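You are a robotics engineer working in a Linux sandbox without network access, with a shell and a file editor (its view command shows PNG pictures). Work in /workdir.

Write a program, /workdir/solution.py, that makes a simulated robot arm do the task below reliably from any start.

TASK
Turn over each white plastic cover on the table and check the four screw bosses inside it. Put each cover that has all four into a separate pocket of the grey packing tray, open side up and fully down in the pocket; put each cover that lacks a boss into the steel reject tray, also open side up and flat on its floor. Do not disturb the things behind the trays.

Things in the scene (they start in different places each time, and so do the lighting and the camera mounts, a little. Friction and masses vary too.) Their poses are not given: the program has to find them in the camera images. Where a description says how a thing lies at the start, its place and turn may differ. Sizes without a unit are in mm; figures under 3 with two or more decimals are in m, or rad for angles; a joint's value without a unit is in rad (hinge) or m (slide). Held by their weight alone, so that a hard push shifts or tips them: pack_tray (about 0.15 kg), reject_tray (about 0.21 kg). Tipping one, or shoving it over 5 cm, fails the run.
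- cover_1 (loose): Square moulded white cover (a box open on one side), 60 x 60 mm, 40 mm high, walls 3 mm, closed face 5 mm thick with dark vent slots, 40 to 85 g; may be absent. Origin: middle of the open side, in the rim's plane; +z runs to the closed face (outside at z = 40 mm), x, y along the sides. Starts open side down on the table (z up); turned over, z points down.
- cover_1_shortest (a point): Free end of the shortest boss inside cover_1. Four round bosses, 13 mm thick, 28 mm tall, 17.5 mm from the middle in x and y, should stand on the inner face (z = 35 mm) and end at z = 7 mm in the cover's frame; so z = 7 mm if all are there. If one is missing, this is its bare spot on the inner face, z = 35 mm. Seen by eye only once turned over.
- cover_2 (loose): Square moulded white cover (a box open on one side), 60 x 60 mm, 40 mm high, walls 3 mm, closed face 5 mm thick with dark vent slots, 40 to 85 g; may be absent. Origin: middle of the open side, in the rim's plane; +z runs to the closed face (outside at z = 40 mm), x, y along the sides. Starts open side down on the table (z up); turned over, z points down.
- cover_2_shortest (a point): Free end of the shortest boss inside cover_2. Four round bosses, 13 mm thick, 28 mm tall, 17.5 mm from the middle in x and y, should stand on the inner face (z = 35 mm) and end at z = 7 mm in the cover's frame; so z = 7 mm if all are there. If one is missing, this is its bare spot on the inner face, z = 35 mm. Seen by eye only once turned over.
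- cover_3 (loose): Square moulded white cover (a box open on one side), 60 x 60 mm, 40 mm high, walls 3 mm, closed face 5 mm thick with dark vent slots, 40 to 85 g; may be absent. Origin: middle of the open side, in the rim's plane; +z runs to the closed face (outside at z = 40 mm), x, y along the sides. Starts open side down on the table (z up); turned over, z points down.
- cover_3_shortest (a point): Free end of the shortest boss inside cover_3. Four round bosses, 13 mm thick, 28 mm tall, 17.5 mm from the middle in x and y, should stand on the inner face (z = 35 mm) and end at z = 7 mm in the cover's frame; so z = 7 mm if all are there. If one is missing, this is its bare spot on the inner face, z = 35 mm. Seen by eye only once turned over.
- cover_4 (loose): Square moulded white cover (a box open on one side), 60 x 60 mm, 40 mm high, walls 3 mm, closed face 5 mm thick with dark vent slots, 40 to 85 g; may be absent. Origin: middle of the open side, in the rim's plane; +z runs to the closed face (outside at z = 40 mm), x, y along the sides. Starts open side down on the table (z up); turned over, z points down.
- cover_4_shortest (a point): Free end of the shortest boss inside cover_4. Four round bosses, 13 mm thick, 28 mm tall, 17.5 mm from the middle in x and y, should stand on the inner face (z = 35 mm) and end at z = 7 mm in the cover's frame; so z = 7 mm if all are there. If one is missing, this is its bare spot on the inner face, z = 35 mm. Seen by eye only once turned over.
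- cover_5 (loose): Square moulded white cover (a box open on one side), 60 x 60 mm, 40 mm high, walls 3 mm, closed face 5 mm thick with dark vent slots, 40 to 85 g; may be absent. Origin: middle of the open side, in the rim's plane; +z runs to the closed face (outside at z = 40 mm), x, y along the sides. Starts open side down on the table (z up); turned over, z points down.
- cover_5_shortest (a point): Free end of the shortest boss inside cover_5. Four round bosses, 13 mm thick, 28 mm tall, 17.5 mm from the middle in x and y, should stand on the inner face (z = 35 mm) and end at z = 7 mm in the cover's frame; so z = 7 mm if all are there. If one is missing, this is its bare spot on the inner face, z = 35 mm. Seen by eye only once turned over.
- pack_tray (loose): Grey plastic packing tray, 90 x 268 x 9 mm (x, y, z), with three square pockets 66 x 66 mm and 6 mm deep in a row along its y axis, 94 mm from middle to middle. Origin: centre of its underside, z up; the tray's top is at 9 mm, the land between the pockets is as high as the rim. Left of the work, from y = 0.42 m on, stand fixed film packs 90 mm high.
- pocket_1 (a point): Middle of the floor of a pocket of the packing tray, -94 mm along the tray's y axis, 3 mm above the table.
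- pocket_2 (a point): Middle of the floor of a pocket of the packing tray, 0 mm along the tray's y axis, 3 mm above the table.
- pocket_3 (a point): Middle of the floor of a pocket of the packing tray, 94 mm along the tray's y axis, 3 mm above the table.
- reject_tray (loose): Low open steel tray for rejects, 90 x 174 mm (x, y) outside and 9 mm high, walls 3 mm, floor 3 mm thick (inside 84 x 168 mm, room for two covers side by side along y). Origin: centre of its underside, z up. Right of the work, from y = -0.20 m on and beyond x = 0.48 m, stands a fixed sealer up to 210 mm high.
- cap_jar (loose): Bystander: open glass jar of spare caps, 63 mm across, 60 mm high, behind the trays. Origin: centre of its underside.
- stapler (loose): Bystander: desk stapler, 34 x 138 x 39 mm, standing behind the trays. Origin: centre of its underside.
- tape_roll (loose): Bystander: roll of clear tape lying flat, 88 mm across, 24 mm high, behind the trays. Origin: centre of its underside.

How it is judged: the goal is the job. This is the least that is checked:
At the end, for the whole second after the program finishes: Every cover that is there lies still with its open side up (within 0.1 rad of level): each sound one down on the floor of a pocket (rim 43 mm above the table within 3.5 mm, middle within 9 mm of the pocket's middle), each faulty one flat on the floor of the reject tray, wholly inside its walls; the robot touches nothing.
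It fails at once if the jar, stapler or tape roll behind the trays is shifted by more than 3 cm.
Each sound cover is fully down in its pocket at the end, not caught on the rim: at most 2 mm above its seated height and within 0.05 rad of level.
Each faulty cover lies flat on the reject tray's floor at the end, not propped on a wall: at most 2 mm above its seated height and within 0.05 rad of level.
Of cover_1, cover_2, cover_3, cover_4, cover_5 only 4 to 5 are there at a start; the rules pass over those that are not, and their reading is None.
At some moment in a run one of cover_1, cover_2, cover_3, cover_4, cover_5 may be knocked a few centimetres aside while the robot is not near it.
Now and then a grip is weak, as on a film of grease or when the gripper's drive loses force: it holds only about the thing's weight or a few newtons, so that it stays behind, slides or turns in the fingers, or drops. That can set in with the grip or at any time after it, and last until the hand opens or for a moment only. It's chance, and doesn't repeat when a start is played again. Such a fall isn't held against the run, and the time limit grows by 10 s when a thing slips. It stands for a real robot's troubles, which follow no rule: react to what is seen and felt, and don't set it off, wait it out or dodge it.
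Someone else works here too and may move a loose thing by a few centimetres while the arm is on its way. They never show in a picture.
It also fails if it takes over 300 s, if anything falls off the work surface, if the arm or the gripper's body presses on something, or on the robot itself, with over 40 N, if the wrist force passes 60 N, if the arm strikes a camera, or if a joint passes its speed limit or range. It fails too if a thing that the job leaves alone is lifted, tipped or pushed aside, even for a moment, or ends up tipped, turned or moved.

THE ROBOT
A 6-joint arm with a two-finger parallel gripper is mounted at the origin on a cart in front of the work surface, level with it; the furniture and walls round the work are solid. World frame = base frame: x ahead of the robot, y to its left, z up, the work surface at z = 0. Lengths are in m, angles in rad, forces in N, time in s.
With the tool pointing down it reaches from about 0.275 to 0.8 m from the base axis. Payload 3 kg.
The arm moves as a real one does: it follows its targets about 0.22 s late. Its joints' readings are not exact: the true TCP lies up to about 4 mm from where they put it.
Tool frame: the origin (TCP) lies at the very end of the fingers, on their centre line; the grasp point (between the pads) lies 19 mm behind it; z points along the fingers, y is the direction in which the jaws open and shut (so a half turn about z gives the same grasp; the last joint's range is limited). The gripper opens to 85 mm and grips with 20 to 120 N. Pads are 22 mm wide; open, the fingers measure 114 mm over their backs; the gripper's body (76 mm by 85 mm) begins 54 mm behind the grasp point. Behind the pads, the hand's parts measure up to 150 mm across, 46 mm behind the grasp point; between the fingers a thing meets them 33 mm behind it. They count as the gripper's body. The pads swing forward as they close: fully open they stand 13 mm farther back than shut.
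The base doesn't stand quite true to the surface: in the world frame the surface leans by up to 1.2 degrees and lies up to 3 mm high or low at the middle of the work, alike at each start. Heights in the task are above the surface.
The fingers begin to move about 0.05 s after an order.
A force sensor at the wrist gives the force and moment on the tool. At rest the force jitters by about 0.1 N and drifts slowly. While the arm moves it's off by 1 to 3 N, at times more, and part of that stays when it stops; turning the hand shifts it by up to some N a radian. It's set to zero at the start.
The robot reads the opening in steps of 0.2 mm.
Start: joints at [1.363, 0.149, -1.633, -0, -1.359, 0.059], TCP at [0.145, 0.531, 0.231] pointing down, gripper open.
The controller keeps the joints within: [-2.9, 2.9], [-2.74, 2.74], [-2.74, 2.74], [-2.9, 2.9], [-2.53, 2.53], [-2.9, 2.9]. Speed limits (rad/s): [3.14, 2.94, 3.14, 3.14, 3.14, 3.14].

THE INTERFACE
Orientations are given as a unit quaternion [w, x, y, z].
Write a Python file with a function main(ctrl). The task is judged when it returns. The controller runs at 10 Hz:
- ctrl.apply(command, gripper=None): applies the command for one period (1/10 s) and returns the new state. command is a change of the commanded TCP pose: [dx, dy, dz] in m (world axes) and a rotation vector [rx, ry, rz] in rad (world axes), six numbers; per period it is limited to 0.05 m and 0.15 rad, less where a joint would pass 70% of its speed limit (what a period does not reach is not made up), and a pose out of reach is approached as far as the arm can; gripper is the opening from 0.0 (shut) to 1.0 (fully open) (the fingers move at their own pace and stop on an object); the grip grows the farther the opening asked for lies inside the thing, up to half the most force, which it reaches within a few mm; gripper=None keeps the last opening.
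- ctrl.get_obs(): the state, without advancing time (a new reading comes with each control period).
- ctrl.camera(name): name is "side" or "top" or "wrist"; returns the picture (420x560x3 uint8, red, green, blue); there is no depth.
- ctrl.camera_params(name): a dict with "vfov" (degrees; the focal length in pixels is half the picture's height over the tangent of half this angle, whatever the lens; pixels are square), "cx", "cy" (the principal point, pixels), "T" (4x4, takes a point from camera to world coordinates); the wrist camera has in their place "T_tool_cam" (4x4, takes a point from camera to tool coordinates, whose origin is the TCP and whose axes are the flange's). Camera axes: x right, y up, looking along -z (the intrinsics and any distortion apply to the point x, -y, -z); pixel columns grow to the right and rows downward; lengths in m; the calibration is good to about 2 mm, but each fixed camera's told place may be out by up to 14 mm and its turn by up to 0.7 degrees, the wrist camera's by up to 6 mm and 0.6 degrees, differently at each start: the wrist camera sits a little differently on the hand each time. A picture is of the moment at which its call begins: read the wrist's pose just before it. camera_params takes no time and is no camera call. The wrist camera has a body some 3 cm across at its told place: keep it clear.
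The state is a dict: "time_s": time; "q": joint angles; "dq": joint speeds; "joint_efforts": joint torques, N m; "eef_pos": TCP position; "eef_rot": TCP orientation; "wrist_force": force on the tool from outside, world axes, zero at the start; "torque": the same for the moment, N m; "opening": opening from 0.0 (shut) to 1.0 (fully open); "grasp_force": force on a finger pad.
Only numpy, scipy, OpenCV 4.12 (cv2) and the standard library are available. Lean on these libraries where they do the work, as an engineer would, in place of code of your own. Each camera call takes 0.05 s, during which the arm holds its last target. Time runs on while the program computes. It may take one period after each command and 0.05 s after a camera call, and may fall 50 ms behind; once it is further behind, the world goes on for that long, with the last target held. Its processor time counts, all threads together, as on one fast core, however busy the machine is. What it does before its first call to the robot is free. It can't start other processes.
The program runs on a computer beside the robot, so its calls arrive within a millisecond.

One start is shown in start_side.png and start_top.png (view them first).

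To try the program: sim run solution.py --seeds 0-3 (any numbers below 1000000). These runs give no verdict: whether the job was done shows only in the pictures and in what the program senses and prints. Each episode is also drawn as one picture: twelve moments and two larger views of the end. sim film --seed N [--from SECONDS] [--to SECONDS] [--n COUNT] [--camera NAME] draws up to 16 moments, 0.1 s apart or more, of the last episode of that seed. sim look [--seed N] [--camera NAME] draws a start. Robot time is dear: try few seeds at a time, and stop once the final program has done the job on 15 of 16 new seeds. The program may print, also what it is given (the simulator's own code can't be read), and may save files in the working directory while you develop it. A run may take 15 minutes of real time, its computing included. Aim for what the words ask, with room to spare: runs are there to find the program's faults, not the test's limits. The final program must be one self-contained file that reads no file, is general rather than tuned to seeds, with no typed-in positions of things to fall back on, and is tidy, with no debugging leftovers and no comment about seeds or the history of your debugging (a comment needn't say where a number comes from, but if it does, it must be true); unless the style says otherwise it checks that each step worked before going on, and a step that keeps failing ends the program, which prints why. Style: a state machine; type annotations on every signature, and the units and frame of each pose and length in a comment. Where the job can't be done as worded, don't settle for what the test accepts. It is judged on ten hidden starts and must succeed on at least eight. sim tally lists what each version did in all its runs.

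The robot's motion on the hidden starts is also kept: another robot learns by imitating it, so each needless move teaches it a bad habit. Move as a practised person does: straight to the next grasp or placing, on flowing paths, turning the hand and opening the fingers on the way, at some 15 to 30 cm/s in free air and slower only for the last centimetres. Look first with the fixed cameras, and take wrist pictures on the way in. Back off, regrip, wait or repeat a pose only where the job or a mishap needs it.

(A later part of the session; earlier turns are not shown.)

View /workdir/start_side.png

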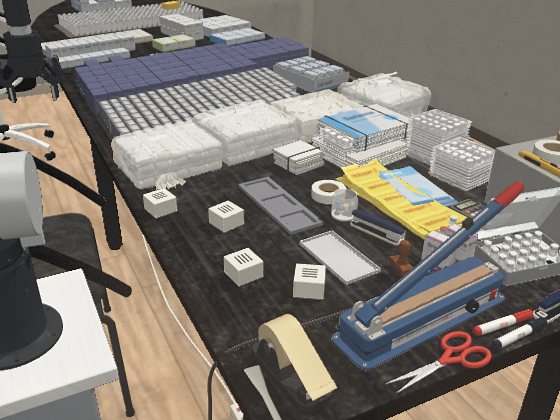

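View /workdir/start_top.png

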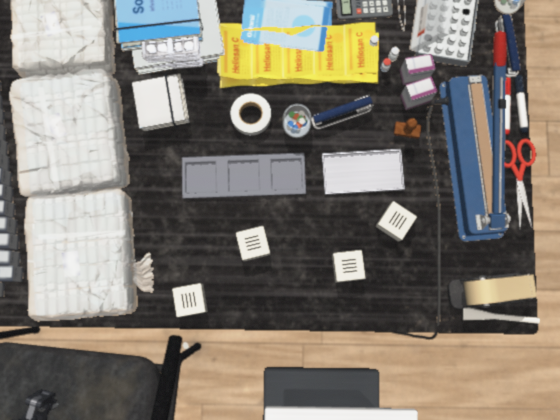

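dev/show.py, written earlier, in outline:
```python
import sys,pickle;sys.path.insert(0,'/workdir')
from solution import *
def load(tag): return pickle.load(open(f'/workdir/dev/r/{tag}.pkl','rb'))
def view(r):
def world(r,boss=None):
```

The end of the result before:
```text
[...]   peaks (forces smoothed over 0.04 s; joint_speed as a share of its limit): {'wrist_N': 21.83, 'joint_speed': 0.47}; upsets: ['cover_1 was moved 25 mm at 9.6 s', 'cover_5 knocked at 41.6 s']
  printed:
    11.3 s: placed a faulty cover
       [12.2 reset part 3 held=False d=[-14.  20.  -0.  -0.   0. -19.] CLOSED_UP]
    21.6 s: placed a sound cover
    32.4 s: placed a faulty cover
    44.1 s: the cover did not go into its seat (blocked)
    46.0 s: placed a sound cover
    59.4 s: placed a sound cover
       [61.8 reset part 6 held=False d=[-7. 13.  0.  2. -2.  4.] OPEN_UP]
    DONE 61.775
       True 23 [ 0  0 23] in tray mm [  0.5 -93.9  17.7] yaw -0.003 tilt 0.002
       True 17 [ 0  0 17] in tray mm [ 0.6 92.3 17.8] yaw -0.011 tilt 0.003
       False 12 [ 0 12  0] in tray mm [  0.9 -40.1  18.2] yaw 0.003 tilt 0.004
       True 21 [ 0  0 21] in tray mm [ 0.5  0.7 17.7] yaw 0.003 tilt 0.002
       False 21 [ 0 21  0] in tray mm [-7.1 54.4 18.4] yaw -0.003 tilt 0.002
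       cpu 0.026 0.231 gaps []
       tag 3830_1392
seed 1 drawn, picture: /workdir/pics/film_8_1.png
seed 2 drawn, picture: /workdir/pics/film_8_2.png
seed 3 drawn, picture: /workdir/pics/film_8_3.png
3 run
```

```bash
cd /workdir/dev; export OPENBLAS_NUM_THREADS=1; cat > lg.py <<'E'
from show import *
REC,LOG=load(sys.argv[1])
for l in LOG:
    o=l[2]
    if float(sys.argv[2])<o['time_s']<float(sys.argv[3]): print(l[0],round(o['time_s'],2),'cmd',(l[4][:3]*1000).round(1),np.degrees(l[4][3:]).round(1),'act',(hands_of(link_poses(o['q'])[6])[:3]*1000).round(1),round(o['opening']*85,1),round(o['grasp_force']),o['wrist_force'].round(1))
E
python3 lg.py 3754_1501 40.7 43; python3 - <<'E'
from show import *
REC,LOG=load('3754_1501')
print([(l[0],round(l[2]['time_s'],1),l[2]['wrist_force'].round()) for l in LOG if np.linalg.norm(l[2]['wrist_force'])>22])
E
python3 lg.py 3830_1392 42.5 46.2; python3 lg.py 3687_1392 2.8 4.3;python3 lg.py 3687_1392 29.8 31; python3 show.py 3830_1392 42.6 43 43.4 43.8 45 61.8
```

View /workdir/dev/m.png

View /workdir/pics/film_8_1.png

```text
reach 40.73 cmd [481.8 109.6  39.9] [-75.3  43. ] act [477.5 113.1  38.7] 78.0 0 [-0.5 -0.2 -0.8]
reach 40.83 cmd [481.8 109.6  39.9] [-75.2  43. ] act [478.  112.8  38.6] 78.0 0 [-0.3  0.7  0.1]
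reach 40.98 cmd [481.8 109.6  39.9] [-75.2  43. ] act [479.  112.1  39.6] 78.0 0 [-0.5  0.4  0.6]
grip 41.08 cmd [481.8 109.6  39.9] [-75.2  43. ] act [479.4 111.5  40. ] 72.3 0 [-0.4  0.4  0.3]
grip 41.18 cmd [481.8 109.6  39.9] [-75.2  43. ] act [479.7 111.1  40.4] 58.9 65 [-4.8  3.5 12.3]
stand 41.33 cmd [481.8 109.6  39.9] [-75.2  43. ] act [479.7 110.9  40.5] 58.9 64 [-1.9  1.2  2.6]
stand 41.43 cmd [482.  110.1  57.5] [-75.1  42.7] act [478.9 111.4  43.2] 59.6 15 [-1.2  0.3 -0.6]
stand 41.53 cmd [482.2 110.6  62.1] [-75.1  42.4] act [480.5 111.5  51.9] 58.9 70 [-0.9  0.1  1. ]
stand 41.63 cmd [482.4 111.1  54.1] [-75.   42.2] act [481.9 109.8  56.1] 58.9 70 [-0.4 -0.1 -0.5]
stand 41.78 cmd [482.4 111.1  45.1] [-75.   42.2] act [482.6 110.2  54.4] 58.9 70 [-0.7  0.6  0.1]
stand 41.93 cmd [482.4 111.1  40.5] [-75.   42.2] act [482.3 111.1  46.8] 58.9 70 [-0.5  0.9 -0.3]
stand 42.03 cmd [482.2 111.9  39.4] [-75.   42.4] act [481.4 111.6  43.4] 58.9 73 [ 3.4 -4.6 25.9]
stand 42.13 cmd [482.1 112.1  39.7] [-75.1  42.6] act [481.3 111.7  43.2] 58.9 75 [ 2.3 -4.8 41.4]
stand 42.23 cmd [483.5 110.9  46.8] [-75.1  42.2] act [481.2 111.7  43.2] 58.9 75 [ 6.1 -3.8 37.6]
stand 42.33 cmd [483.5 110.9  46.8] [-75.1  42.2] act [481.2 111.6  43. ] 64.7 0 [ 1.6 -0.1  1.8]
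stand 42.43 cmd [483.5 110.9  46.8] [-75.1  42.2] act [481.1 111.6  43. ] 77.4 0 [-0.2  0.1  1. ]
search 42.53 cmd [483.5 110.9  46.8] [-75.1  42.2] act [481.2 111.8  43.7] 78.0 0 [-0.2  0.9 -0.6]
search 42.63 cmd [483.2 112.2  75. ] [-75.1  41.5] act [481.8 112.3  54.7] 78.0 0 [-0.5 -0.9 -0.3]
search 42.78 cmd [481.8 117.2 101.1] [-75.1  38.8] act [482.9 115.9  84.2] 78.0 0 [ 0.5 -0.7  0.6]
search 42.88 cmd [479.2 126.8 121. ] [-75.1  33.7] act [479.6 121.2 101.2] 78.0 0 [-0.1  0.  -0.2]
[('grip', 36.4, array([-8.,  1., 22.])), ('stand', 42.0, array([ 3., -5., 26.])), ('stand', 42.1, array([ 2., -5., 41.])), ('stand', 42.2, array([ 6., -4., 38.])), ('stand', 46.5, array([ 2., -6., 31.])), ('stand', 46.6, array([  2., -13.,  55.])), ('stand', 46.7, array([ 6., -8., 48.]))]
place 42.52 cmd [608.7 277.8  37.3] [-95.4 -41.1] act [606.6 274.5  45.2] 58.7 71 [-0.6 -1.3 -0.4]
place 42.62 cmd [608.8 278.   35. ] [-95.4 -41.1] act [606.8 276.5  39.7] 58.7 71 [-1.2  0.1 -0.7]
place 42.73 cmd [608.9 278.3  35.2] [-95.4 -40.8] act [607.1 278.2  37. ] 58.7 71 [-0.2 -0.8 -0.2]
place 42.83 cmd [608.9 278.3  35.2] [-95.4 -40.8] act [607.2 279.1  36.4] 58.7 71 [-0.1 -1.   2.7]
place 42.92 cmd [608.9 278.3  34.6] [-95.4 -40.8] act [607.4 279.5  36.2] 58.7 71 [-0.8 -1.3  5.8]
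place 43.02 cmd [608.9 278.3  34. ] [-95.4 -40.8] act [607.5 279.6  36.1] 58.7 71 [-2.1 -1.3  7. ]
place 43.12 cmd [608.8 278.1  40.3] [-95.5 -41. ] act [607.6 279.7  36.2] 58.7 71 [-0.9 -1.1  4.3]
place 43.23 cmd [608.8 278.1  40.3] [-95.5 -41. ] act [607.7 279.8  36.2] 58.7 71 [-0.   0.1 -0.5]
place 43.33 cmd [608.9 278.8  67.1] [-95.5 -40.7] act [607.5 279.8  42.3] 58.7 71 [-0.5 -0.5 -3. ]
place 43.48 cmd [609.2 282.1  93.2] [-95.5 -39.3] act [609.2 282.8  75.1] 58.7 71 [-0.6 -0.4  0.3]
place 43.58 cmd [610.  291.1 113.2] [-95.5 -35.5] act [609.4 289.8  94.3] 58.7 71 [ 1.5 -0.6  0.1]
place 43.73 cmd [611.4 305.2 125.1] [-95.5 -29.6] act [608.9 306.1 118.2] 58.7 71 [-1.   0.3  1.4]
place 43.83 cmd [613.  322.2 128.9] [-95.5 -22.5] act [609.4 317.1 125. ] 58.7 71 [-1.  -1.1 -0.7]
place 43.98 cmd [614.6 338.9 129.8] [-95.5 -15.4] act [610.7 336.2 130.1] 58.7 71 [-0.5 -1.6  0. ]
place 44.08 cmd [615.6 349.9 130. ] [-95.5 -10.8] act [611.6 346.5 132.2] 58.7 71 [-0.3 -0.3 -0.4]
place 44.23 cmd [616.1 355.3 130. ] [-95.5  -8.6] act [612.6 357.2 133.5] 58.7 71 [-0.7 -0.  -0.5]
place 44.33 cmd [614.4 336.6 127.6] [-95.4 -16.2] act [612.5 353.3 132.9] 58.7 71 [-0.8  1.4 -1.1]
place 44.48 cmd [612.6 317.8 124.6] [-95.4 -23.9] act [612.5 329.  129.4] 58.7 71 [ 0.9  0.6 -0.2]
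place 44.58 cmd [610.8 299.4 118.2] [-95.4 -31.4] act [611.7 316.  125.3] 58.7 71 [-0.3 -0.5  0.2]
place 44.73 cmd [609.6 286.5 103.4] [-95.4 -36.5] act [610.  297.2 112.9] 58.7 71 [-0.6 -1.7 -0.2]
place 44.83 cmd [609.  279.9  83.1] [-95.4 -39.1] act [609.3 289.3 101.1] 58.7 71 [ 0.8 -1.  -0.6]
place 44.98 cmd [608.9 279.2  61. ] [-95.4 -39.1] act [607.7 281.9  77.7] 58.7 71 [-1.1 -0.8 -1.2]
place 45.08 cmd [608.9 279.2  47.2] [-95.4 -39. ] act [607.  280.2  63.6] 58.7 71 [ 0.  -0.4 -0.1]
place 45.23 cmd [608.9 279.3  38.5] [-95.4 -39. ] act [607.2 280.4  46.5] 58.7 71 [-0.  -0.8 -0.9]
place 45.33 cmd [608.9 279.4  36.4] [-95.4 -39. ] act [607.1 280.6  40.7] 58.7 71 [-0.1 -0.4 -0.6]
place 45.42 cmd [609.  279.5  36.6] [-95.4 -38.9] act [607.4 280.9  38.2] 58.7 71 [-0.1  0.  -0.5]
place 45.52 cmd [609.  279.5  36.6] [-95.4 -38.9] act [607.7 281.1  37.4] 58.7 71 [-0.3 -0.2 -0.4]
place 45.62 cmd [609.  279.5  35.8] [-95.4 -38.9] act [607.8 281.2  36.7] 58.7 71 [-0.2 -0.2 -0.4]
place 45.73 cmd [609.  279.5  35. ] [-95.4 -38.9] act [607.8 281.2  35.8] 58.7 71 [-0.3 -0.5 -0.3]
place 45.83 cmd [609.  279.5  34.3] [-95.4 -38.9] act [607.7 281.1  34.8] 58.7 71 [-0.  -0.2 -0.2]
place 45.92 cmd [609.  279.5  33.4] [-95.4 -38.9] act [607.7 281.1  33.9] 58.7 71 [-0.4 -0.3 -0.3]
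place 46.02 cmd [609.  279.5  32.6] [-95.4 -38.9] act [607.8 281.1  33.8] 58.7 71 [-1.5 -1.4  6.2]
place 46.12 cmd [609.  279.5  32.6] [-95.4 -38.9] act [608.  281.3  33.3] 64.4 0 [-0.4 -0.1  0.1]
reach 2.83 cmd [375.7 342.6  31.8] [-35.4  40. ] act [373.9 342.6  35.5] 78.0 0 [-1.1 -0.3 -0.8]
reach 2.92 cmd [375.7 342.7  30. ] [-35.5  40. ] act [373.9 342.4  32.2] 78.0 0 [-0.4  0.3 -0.3]
grip 3.02 cmd [375.6 342.9  30. ] [-35.5  40. ] act [373.8 342.4  30.6] 72.3 0 [-0.1 -0.4 -0.2]
grip 3.12 cmd [375.6 342.9  30. ] [-35.5  40. ] act [373.7 342.4  30.2] 58.9 65 [-7.4 -1.3 22.2]
stand 3.23 cmd [375.6 342.9  30. ] [-35.5  40. ] act [373.8 342.5  30.2] 58.9 64 [-0.9 -2.8 16.5]
stand 3.33 cmd [376.8 341.6  59.2] [-35.8  38.9] act [375.2 343.   35.5] 58.9 64 [ 0.3 -0.4 -2. ]
stand 3.48 cmd [380.5 337.4  84.9] [-36.7  35.6] act [380.5 338.   62.7] 58.4 70 [-0.8  0.1 -0.9]
stand 3.58 cmd [386.7 330.2 102.7] [-38.2  29.9] act [382.2 333.1  79.5] 58.4 70 [0.4 0.3 0.4]
stand 3.67 cmd [394.9 320.8 111.8] [-40.2  22.4] act [387.6 326.   91.8] 58.4 70 [-0.9 -1.9  0.6]
stand 3.83 cmd [403.2 311.3 115.4] [-42.3  14.8] act [396.6 314.2 104.1] 58.4 70 [-0.4  0.2  0.5]
stand 3.92 cmd [411.5 301.8 117.3] [-44.4   7.3] act [402.5 306.5 107.6] 58.4 70 [-0.   1.   0.5]
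stand 4.03 cmd [419.5 292.7 118.5] [-46.4   0.4] act [409.3 297.  109.3] 58.4 70 [ 0.7 -0.3 -1.1]
stand 4.17 cmd [427.5 283.7 119.1] [-48.5  -6.4] act [419.5 284.5 111.4] 58.4 70 [-2.6  0.4 -0.2]
stand 4.28 cmd [435.5 274.6 119.3] [-50.5 -13.2] act [425.8 277.4 112.6] 58.4 70 [ 0.   0.4 -0.3]
reach 29.88 cmd [456.7 210.7  40.3] [-105.5   48.1] act [457.  215.2  40.7] 78.0 0 [-0.8 -0.9 -0.2]
reach 29.98 cmd [456.6 210.3  39.7] [-105.5   50. ] act [457.4 214.1  40. ] 78.0 0 [-1.  -1.   0.1]
reach 30.07 cmd [456.6 210.3  39.7] [-105.5   50. ] act [457.9 213.6  39.8] 78.0 0 [-0.2 -0.6 -0.6]
reach 30.23 cmd [456.6 210.3  39.7] [-105.5   50. ] act [457.  213.4  39.9] 78.0 0 [-0.7  0.6  0. ]
grip 30.32 cmd [456.6 210.3  39.7] [-105.5   50. ] act [456.2 212.8  39.6] 72.3 0 [-0.1 -0.   0.1]
grip 30.43 cmd [456.6 210.3  39.7] [-105.5   50. ] act [456.  212.4  39.8] 58.9 68 [-3.5  3.3 12.8]
place 30.52 cmd [456.6 210.3  39.7] [-105.5   50. ] act [455.8 212.2  39.8] 58.9 66 [0.7 0.1 2.9]
place 30.62 cmd [459.  206.7  67.4] [-105.4   48.7] act [455.3 210.1  45.3] 58.9 66 [-0.6  0.4 -1.4]
place 30.77 cmd [464.6 198.2  89.8] [-105.    45.8] act [455.7 201.4  66.9] 58.9 66 [-1.  -0.6 -0.9]
place 30.88 cmd [473.6 184.3 104.4] [-104.5   41. ] act [460.4 194.2  80.7] 58.9 66 [-0.9 -0.4 -1. ]
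place 30.98 cmd [484.9 167.  111.6] [-103.9   35.5] act [467.9 182.3  91.8] 58.9 66 [-1.2 -0.4 -0.4]
```

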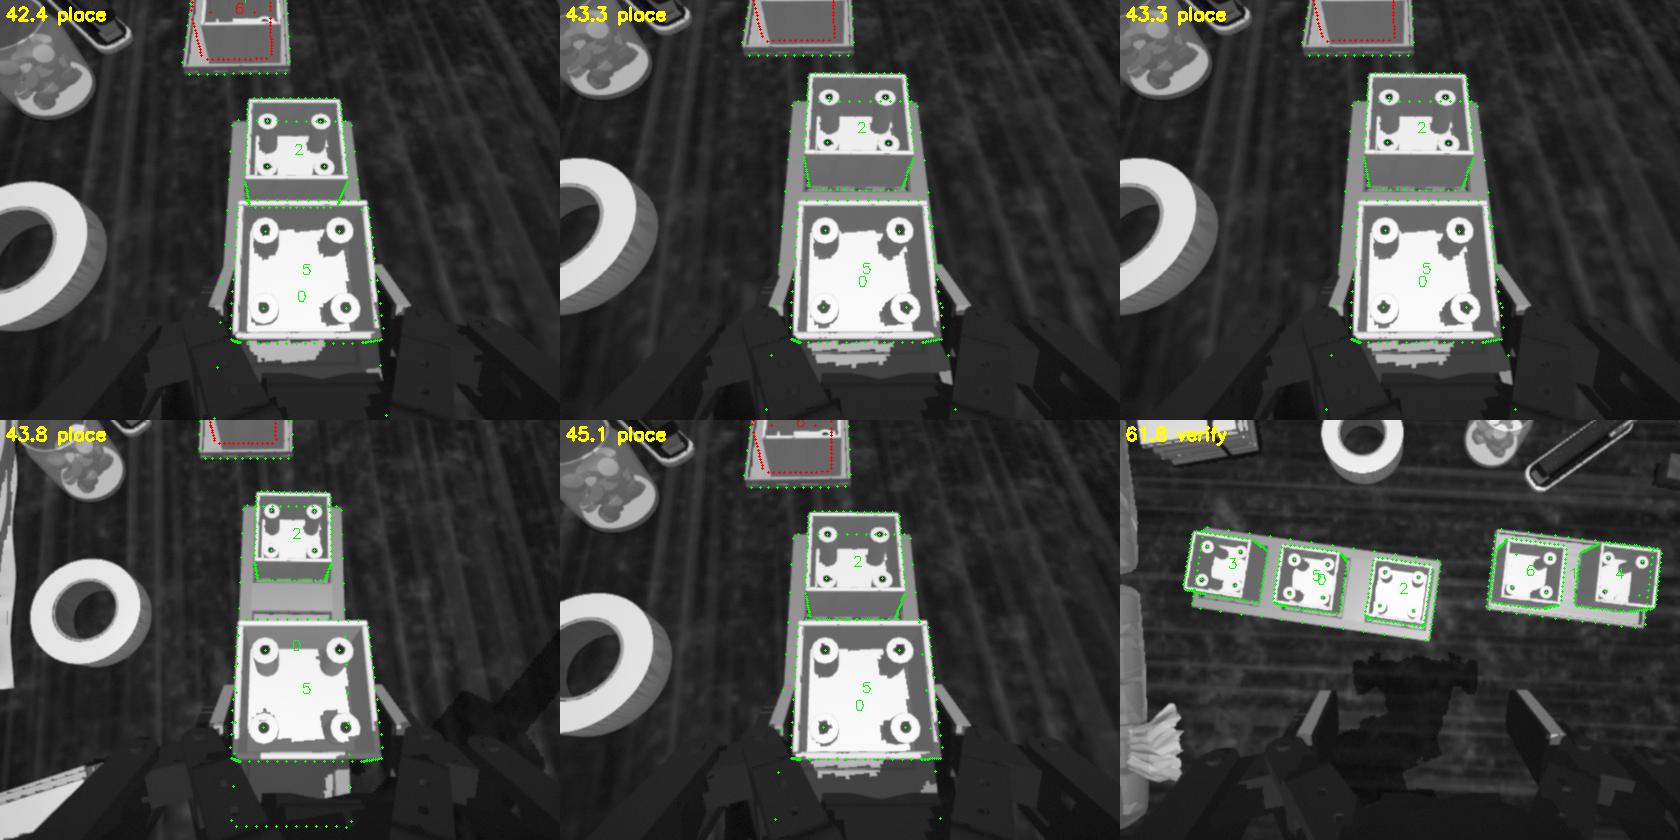

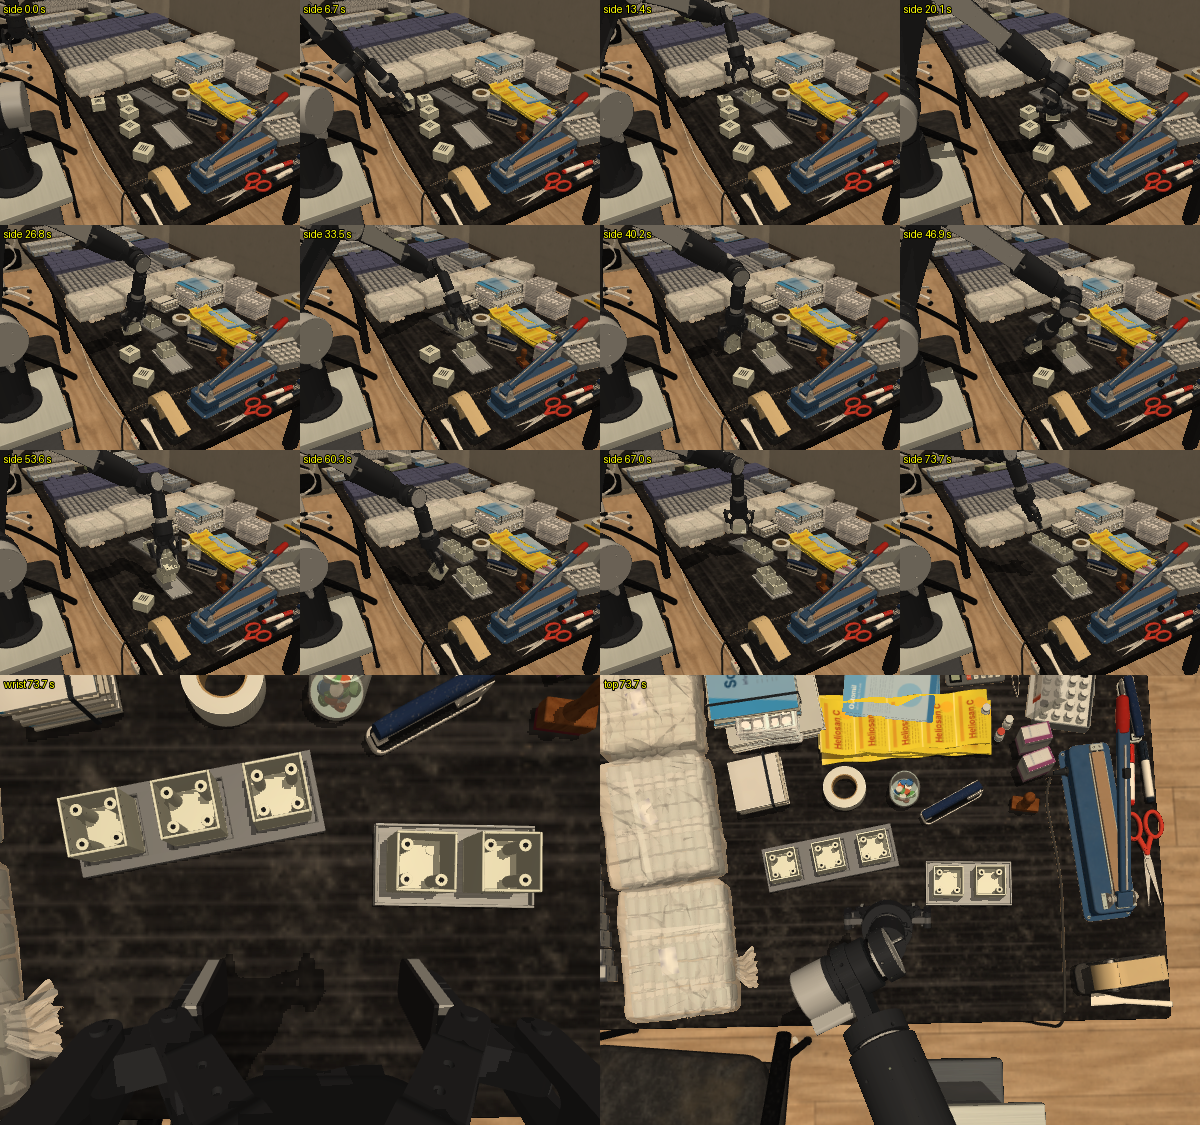

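```bash
cd /workdir/dev; export OPENBLAS_NUM_THREADS=1; cat > held.py <<'E'
from show import *
for tag in sys.argv[1:]:
    REC,LOG=load(tag);print(tag)
    import itertools
    for n,g in itertools.groupby(LOG,key=lambda l:l[1]):
        g=list(g)
        if g[0][0] not in('stand','place'):continue
        t0,t1=g[0][2]['time_s'],g[-1][2]['time_s']
        print(g[0][0],round(t0,1),'F',[round(l[2]['grasp_force']) for l in g[:8]],'min',min(round(l[2]['grasp_force']) for l in g[:-3]))
        out=[]
        for r in REC:
            if t0<=r['time']<=t1:
                W,_=world(r);c=[c for c in W.covers if c.held]
                if c:
                    k=W.covers.index(c[0])+2;p=np.linalg.inv(r['cam']@np.linalg.inv(W.mounts['wrist'].pose))@r['things'][k][0]
                    out.append(f"({p[0,3]*1e3:.1f},{p[2,3]*1e3:.1f},{np.degrees(np.arctan2(p[0,2],p[2,2])):.1f}{'' if r['things'][k][2] else '?'})")
        print('     ',' '.join(out))
E
python3 held.py 3830_1392 3687_1392 3754_1501
```

```text
3830_1392
stand 3.3 F [65, 64, 64, 64, 64, 64, 64, 64] min 64
      (-0.9,-4.2,-140.0) (-0.8,-4.1,-139.9) (-1.5,-3.7,-139.7) (-1.8,-3.3,-139.7) (-0.6,-3.1,-139.6) (-0.8,-2.5,-139.7)
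place 8.2 F [66, 66, 66, 66, 66, 66, 66, 66] min 66
      (1.8,-4.9,-41.0) (1.9,-4.9,-41.0) (1.9,-4.9,-40.9) (2.0,-4.8,-40.8) (1.9,-4.7,-40.7) (2.0,-4.8,-40.7) (1.9,-4.5,-40.7) (1.7,-4.3,-40.8)
stand 14.2 F [63, 64, 64, 64, 64, 64, 64, 64] min 63
      (-0.5,-4.1,-140.0) (-0.5,-4.2,-140.0) (-0.4,-4.1,-139.9) (-0.5,-4.1,-139.9) (-0.5,-4.0,-139.9) (-0.5,-4.1,-139.8)
place 18.8 F [65, 65, 65, 65, 65, 65, 65, 65] min 65
      (0.5,-5.4,-48.0) (0.4,-5.3,-48.1) (0.4,-5.3,-48.0) (0.4,-5.2,-47.9) (0.3,-5.2,-47.8) (0.3,-5.1,-47.7) (0.3,-5.1,-47.9)
stand 24.6 F [64, 64, 64, 64, 64, 64, 64, 64] min 64
      (-0.5,-3.9,-140.1) (-0.5,-3.9,-140.0) (-0.5,-3.8,-139.8) (-0.5,-3.8,-139.7) (-0.5,-3.7,-139.6) (-0.6,-3.7,-139.6) (-0.6,-3.6,-139.6)
place 29.6 F [66, 66, 66, 66, 66, 66, 66, 66] min 66
      (1.8,-3.1,-36.1) (1.7,-3.6,-36.0) (1.8,-3.7,-36.0) (1.8,-3.7,-36.0) (1.8,-3.8,-35.9) (1.8,-3.7,-35.9) (1.7,-3.5,-36.2)
stand 35.3 F [63, 64, 64, 64, 64, 64, 64, 64] min 63
      (-0.7,-4.1,-139.9) (-0.7,-4.3,-140.1) (-0.7,-4.2,-139.9) (-0.7,-4.2,-139.7) (-0.7,-4.1,-139.7) (-0.7,-4.1,-139.7) (-0.7,-4.0,-139.7)
place 40.4 F [66, 66, 66, 66, 66, 66, 66, 49] min 49
      (1.9,-5.3,-41.1) (1.9,-5.2,-40.9) (1.9,-5.2,-40.9) (2.6,-4.5,-41.0) (3.0,-4.1,-41.1) (3.2,-3.7,-41.1) (3.3,-3.3,-40.8) (3.3,-3.1,-40.9) (3.4,-2.8,-40.6) (3.4,-2.6,-40.4) (3.6,-2.5,-39.7)
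place 44.2 F [71, 71, 71, 71, 71, 71, 71, 71] min 71
      (3.6,-2.4,-39.2) (3.6,-2.3,-39.0) (3.6,-2.1,-39.0) (3.5,-1.9,-38.9)
stand 49.4 F [65, 64, 64, 64, 64, 64, 64, 64] min 64
      (-2.2,-4.3,-147.5) (-2.2,-4.3,-147.6) (-2.2,-4.2,-147.4) (-2.2,-4.2,-147.3) (-2.2,-4.2,-147.3) (-2.3,-4.1,-147.3) (-2.3,-4.1,-147.3)
place 54.5 F [65, 65, 65, 65, 65, 65, 65, 65] min 65
      (3.1,-2.7,-35.4) (2.9,-3.0,-35.4) (3.1,-3.3,-35.3) (3.1,-3.4,-35.2) (3.2,-3.5,-35.2) (3.2,-3.6,-35.1) (3.2,-3.7,-35.0) (3.3,-3.7,-34.9) (3.2,-3.8,-34.8) (3.2,-3.7,-34.8) (3.2,-3.7,-34.8) (3.2,-3.6,-35.0) (3.1,-3.4,-35.4)
3687_1392
stand 3.2 F [64, 64, 70, 70, 70, 70, 70, 70] min 64
      (-1.4,-3.9,-140.1) (3.2,-1.2,-134.3) (3.1,-1.2,-134.5) (3.0,-1.0,-134.6) (2.4,-1.3,-134.2) (2.4,-1.0,-134.1) (2.6,-1.1,-134.1)
place 8.0 F [66, 66, 67, 67, 67, 67, 67, 67] min 66
      (1.7,-6.0,-41.2) (1.7,-6.0,-41.2) (2.0,-6.2,-41.3) (2.0,-6.2,-41.1) (2.0,-6.3,-40.9) (2.0,-6.2,-40.7) (1.9,-6.0,-40.5)
stand 13.7 F [64, 64, 64, 64, 64, 64, 64, 64] min 64
      (-2.9,-4.1,-147.7) (-2.9,-4.2,-147.6) (-2.9,-4.3,-147.6) (-2.9,-4.3,-147.5) (-2.8,-4.3,-147.5) (-2.8,-4.3,-147.4) (-2.8,-4.4,-147.4)
place 18.8 F [66, 65, 70, 71, 71, 71, 71, 71] min 65
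      (1.8,-2.7,-34.3) (3.4,-3.2,-34.1) (3.9,-3.3,-34.1) (4.2,-3.4,-34.0) (4.5,-3.4,-33.9) (4.6,-3.4,-34.0) (4.6,-3.5,-34.1) (4.6,-3.5,-34.2)
stand 25.1 F [64, 64, 64, 64, 64, 64, 64, 64] min 64
      (2.5,-5.1,-130.1) (2.4,-5.0,-130.1) (2.4,-5.0,-130.1) (2.4,-5.0,-130.2) (2.4,-5.0,-130.2) (2.3,-4.9,-130.2) (2.3,-4.9,-130.2) (2.4,-4.8,-130.1)
place 30.5 F [66, 66, 66, 66, 66, 66, 66, 66] min 66
      (2.4,-3.0,-33.9) (2.3,-2.8,-33.8) (2.4,-2.8,-33.5) (2.4,-2.7,-33.4) (2.3,-2.7,-33.8) (2.3,-2.8,-34.1) (2.3,-2.9,-34.7)
stand 37.4 F [65, 64, 64, 64, 64, 64, 64, 64] min 64
      (-1.1,-4.0,-139.6) (-1.1,-4.1,-139.6) (-1.1,-4.2,-139.7) (-1.2,-4.2,-139.8) (-1.2,-4.2,-139.8) (-1.2,-4.2,-139.8) (-1.2,-4.2,-139.8) (-1.2,-4.1,-139.9) (-1.3,-4.1,-139.9) (-1.3,-4.1,-139.9)
place 43.6 F [67, 67, 67, 67, 67, 67, 67, 67] min 67
      (0.9,-5.7,-41.7) (0.8,-5.6,-41.7) (0.8,-5.5,-41.6) (0.7,-5.4,-41.5) (0.7,-5.3,-41.3) (0.7,-5.4,-41.3) (0.8,-5.3,-41.1)
3754_1501
stand 3.0 F [64, 64, 64, 64, 64, 64, 64, 64] min 64
      (-1.6,-3.9,-139.7) (-1.2,-4.6,-139.8) (-1.5,-4.5,-139.7) (-1.6,-4.3,-139.6) (-1.3,-4.1,-139.7) (-1.4,-4.1,-139.7) (-1.8,-3.6,-139.6) (-1.9,-3.5,-139.6) (-2.0,-3.5,-139.7)
place 9.5 F [64, 64, 64, 64, 64, 64, 64, 64] min 64
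      (-0.3,-5.2,-47.7) (-0.3,-5.2,-47.6) (-0.3,-5.1,-47.6) (-0.4,-5.0,-47.7) (-0.5,-4.9,-47.7) (-0.6,-4.7,-47.6) (-0.6,-4.7,-47.6)
stand 15.4 F [65, 64, 64, 64, 64, 64, 64, 64] min 64
      (-0.9,-4.2,-140.1) (-0.9,-4.4,-140.0) (-0.9,-4.5,-140.0) (-0.9,-4.5,-139.9) (-0.9,-4.4,-139.9) (-0.9,-4.4,-140.0) (-1.0,-4.3,-140.0)
place 20.7 F [66, 66, 66, 66, 66, 66, 66, 66] min 66
      (1.9,-2.8,-36.6) (1.8,-2.9,-36.6) (1.8,-3.0,-36.6) (1.7,-3.0,-36.6) (1.7,-2.9,-36.6) (1.6,-2.8,-36.8) (1.5,-2.7,-37.0)
stand 26.2 F [64, 64, 64, 64, 64, 64, 64, 64] min 64
      (-0.7,-4.4,-139.9) (-0.8,-4.3,-139.7) (-0.8,-4.3,-139.7) (-0.8,-4.3,-139.7) (-0.8,-4.2,-139.8) (-0.8,-4.3,-139.9)
place 30.9 F [66, 66, 66, 66, 66, 66, 66, 66] min 66
      (2.5,-3.8,-36.3) (2.5,-3.9,-36.3) (2.4,-4.0,-36.3) (2.4,-4.0,-36.2) (2.3,-3.9,-36.2) (2.3,-3.8,-36.4) (2.2,-3.7,-36.5)
stand 36.5 F [64, 64, 64, 64, 64, 64, 64, 64] min 64
      (-3.0,-4.5,-147.6) (-3.0,-4.5,-147.7) (-3.0,-4.5,-147.7) (-3.1,-4.5,-147.7) (-3.1,-4.5,-147.7) (-3.1,-4.5,-147.7)
stand 41.3 F [64, 15, 70, 70, 70, 70, 73, 75] min 15
      (1.1,-5.2,-47.6) (1.6,-5.2,-47.4)
stand 45.9 F [64, 64, 64, 9, 70, 74, 77, 76] min 9
      (0.7,-4.1,-46.6)
stand 50.3 F [64, 64, 64, 64, 64, 64, 64, 65] min 64
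      (-0.1,-4.1,-47.3) (-0.1,-4.1,-47.5)
place 52.2 F [66, 66, 66, 66, 66, 66, 66, 66] min 66
      (1.4,-3.5,-36.5) (1.4,-3.7,-36.4) (1.4,-3.8,-36.4) (1.5,-3.8,-36.4) (1.5,-3.8,-36.5) (1.4,-3.7,-36.6) (1.4,-3.5,-36.8)
stand 59.1 F [65, 64, 64, 64, 64, 64, 64, 64] min 64
      (-1.3,-4.2,-139.8) (-1.3,-4.2,-139.9) (-1.3,-4.3,-139.9) (-1.3,-4.3,-139.9) (-1.3,-4.3,-139.9) (-1.3,-4.2,-139.9) (-1.3,-4.2,-139.9) (-1.3,-4.1,-139.9) (-1.3,-4.1,-139.9) (-1.4,-4.1,-140.0) (-1.4,-4.1,-140.0)
place 65.1 F [66, 66, 66, 66, 66, 66, 66, 66] min 66
      (1.8,-4.7,-40.7) (1.8,-4.5,-40.3) (1.8,-4.6,-40.5) (1.7,-4.7,-40.7) (1.7,-4.7,-40.9) (1.7,-4.6,-40.8) (1.7,-4.6,-40.8) (1.7,-4.6,-40.7) (1.7,-4.7,-40.5) (1.7,-4.6,-40.2)
```

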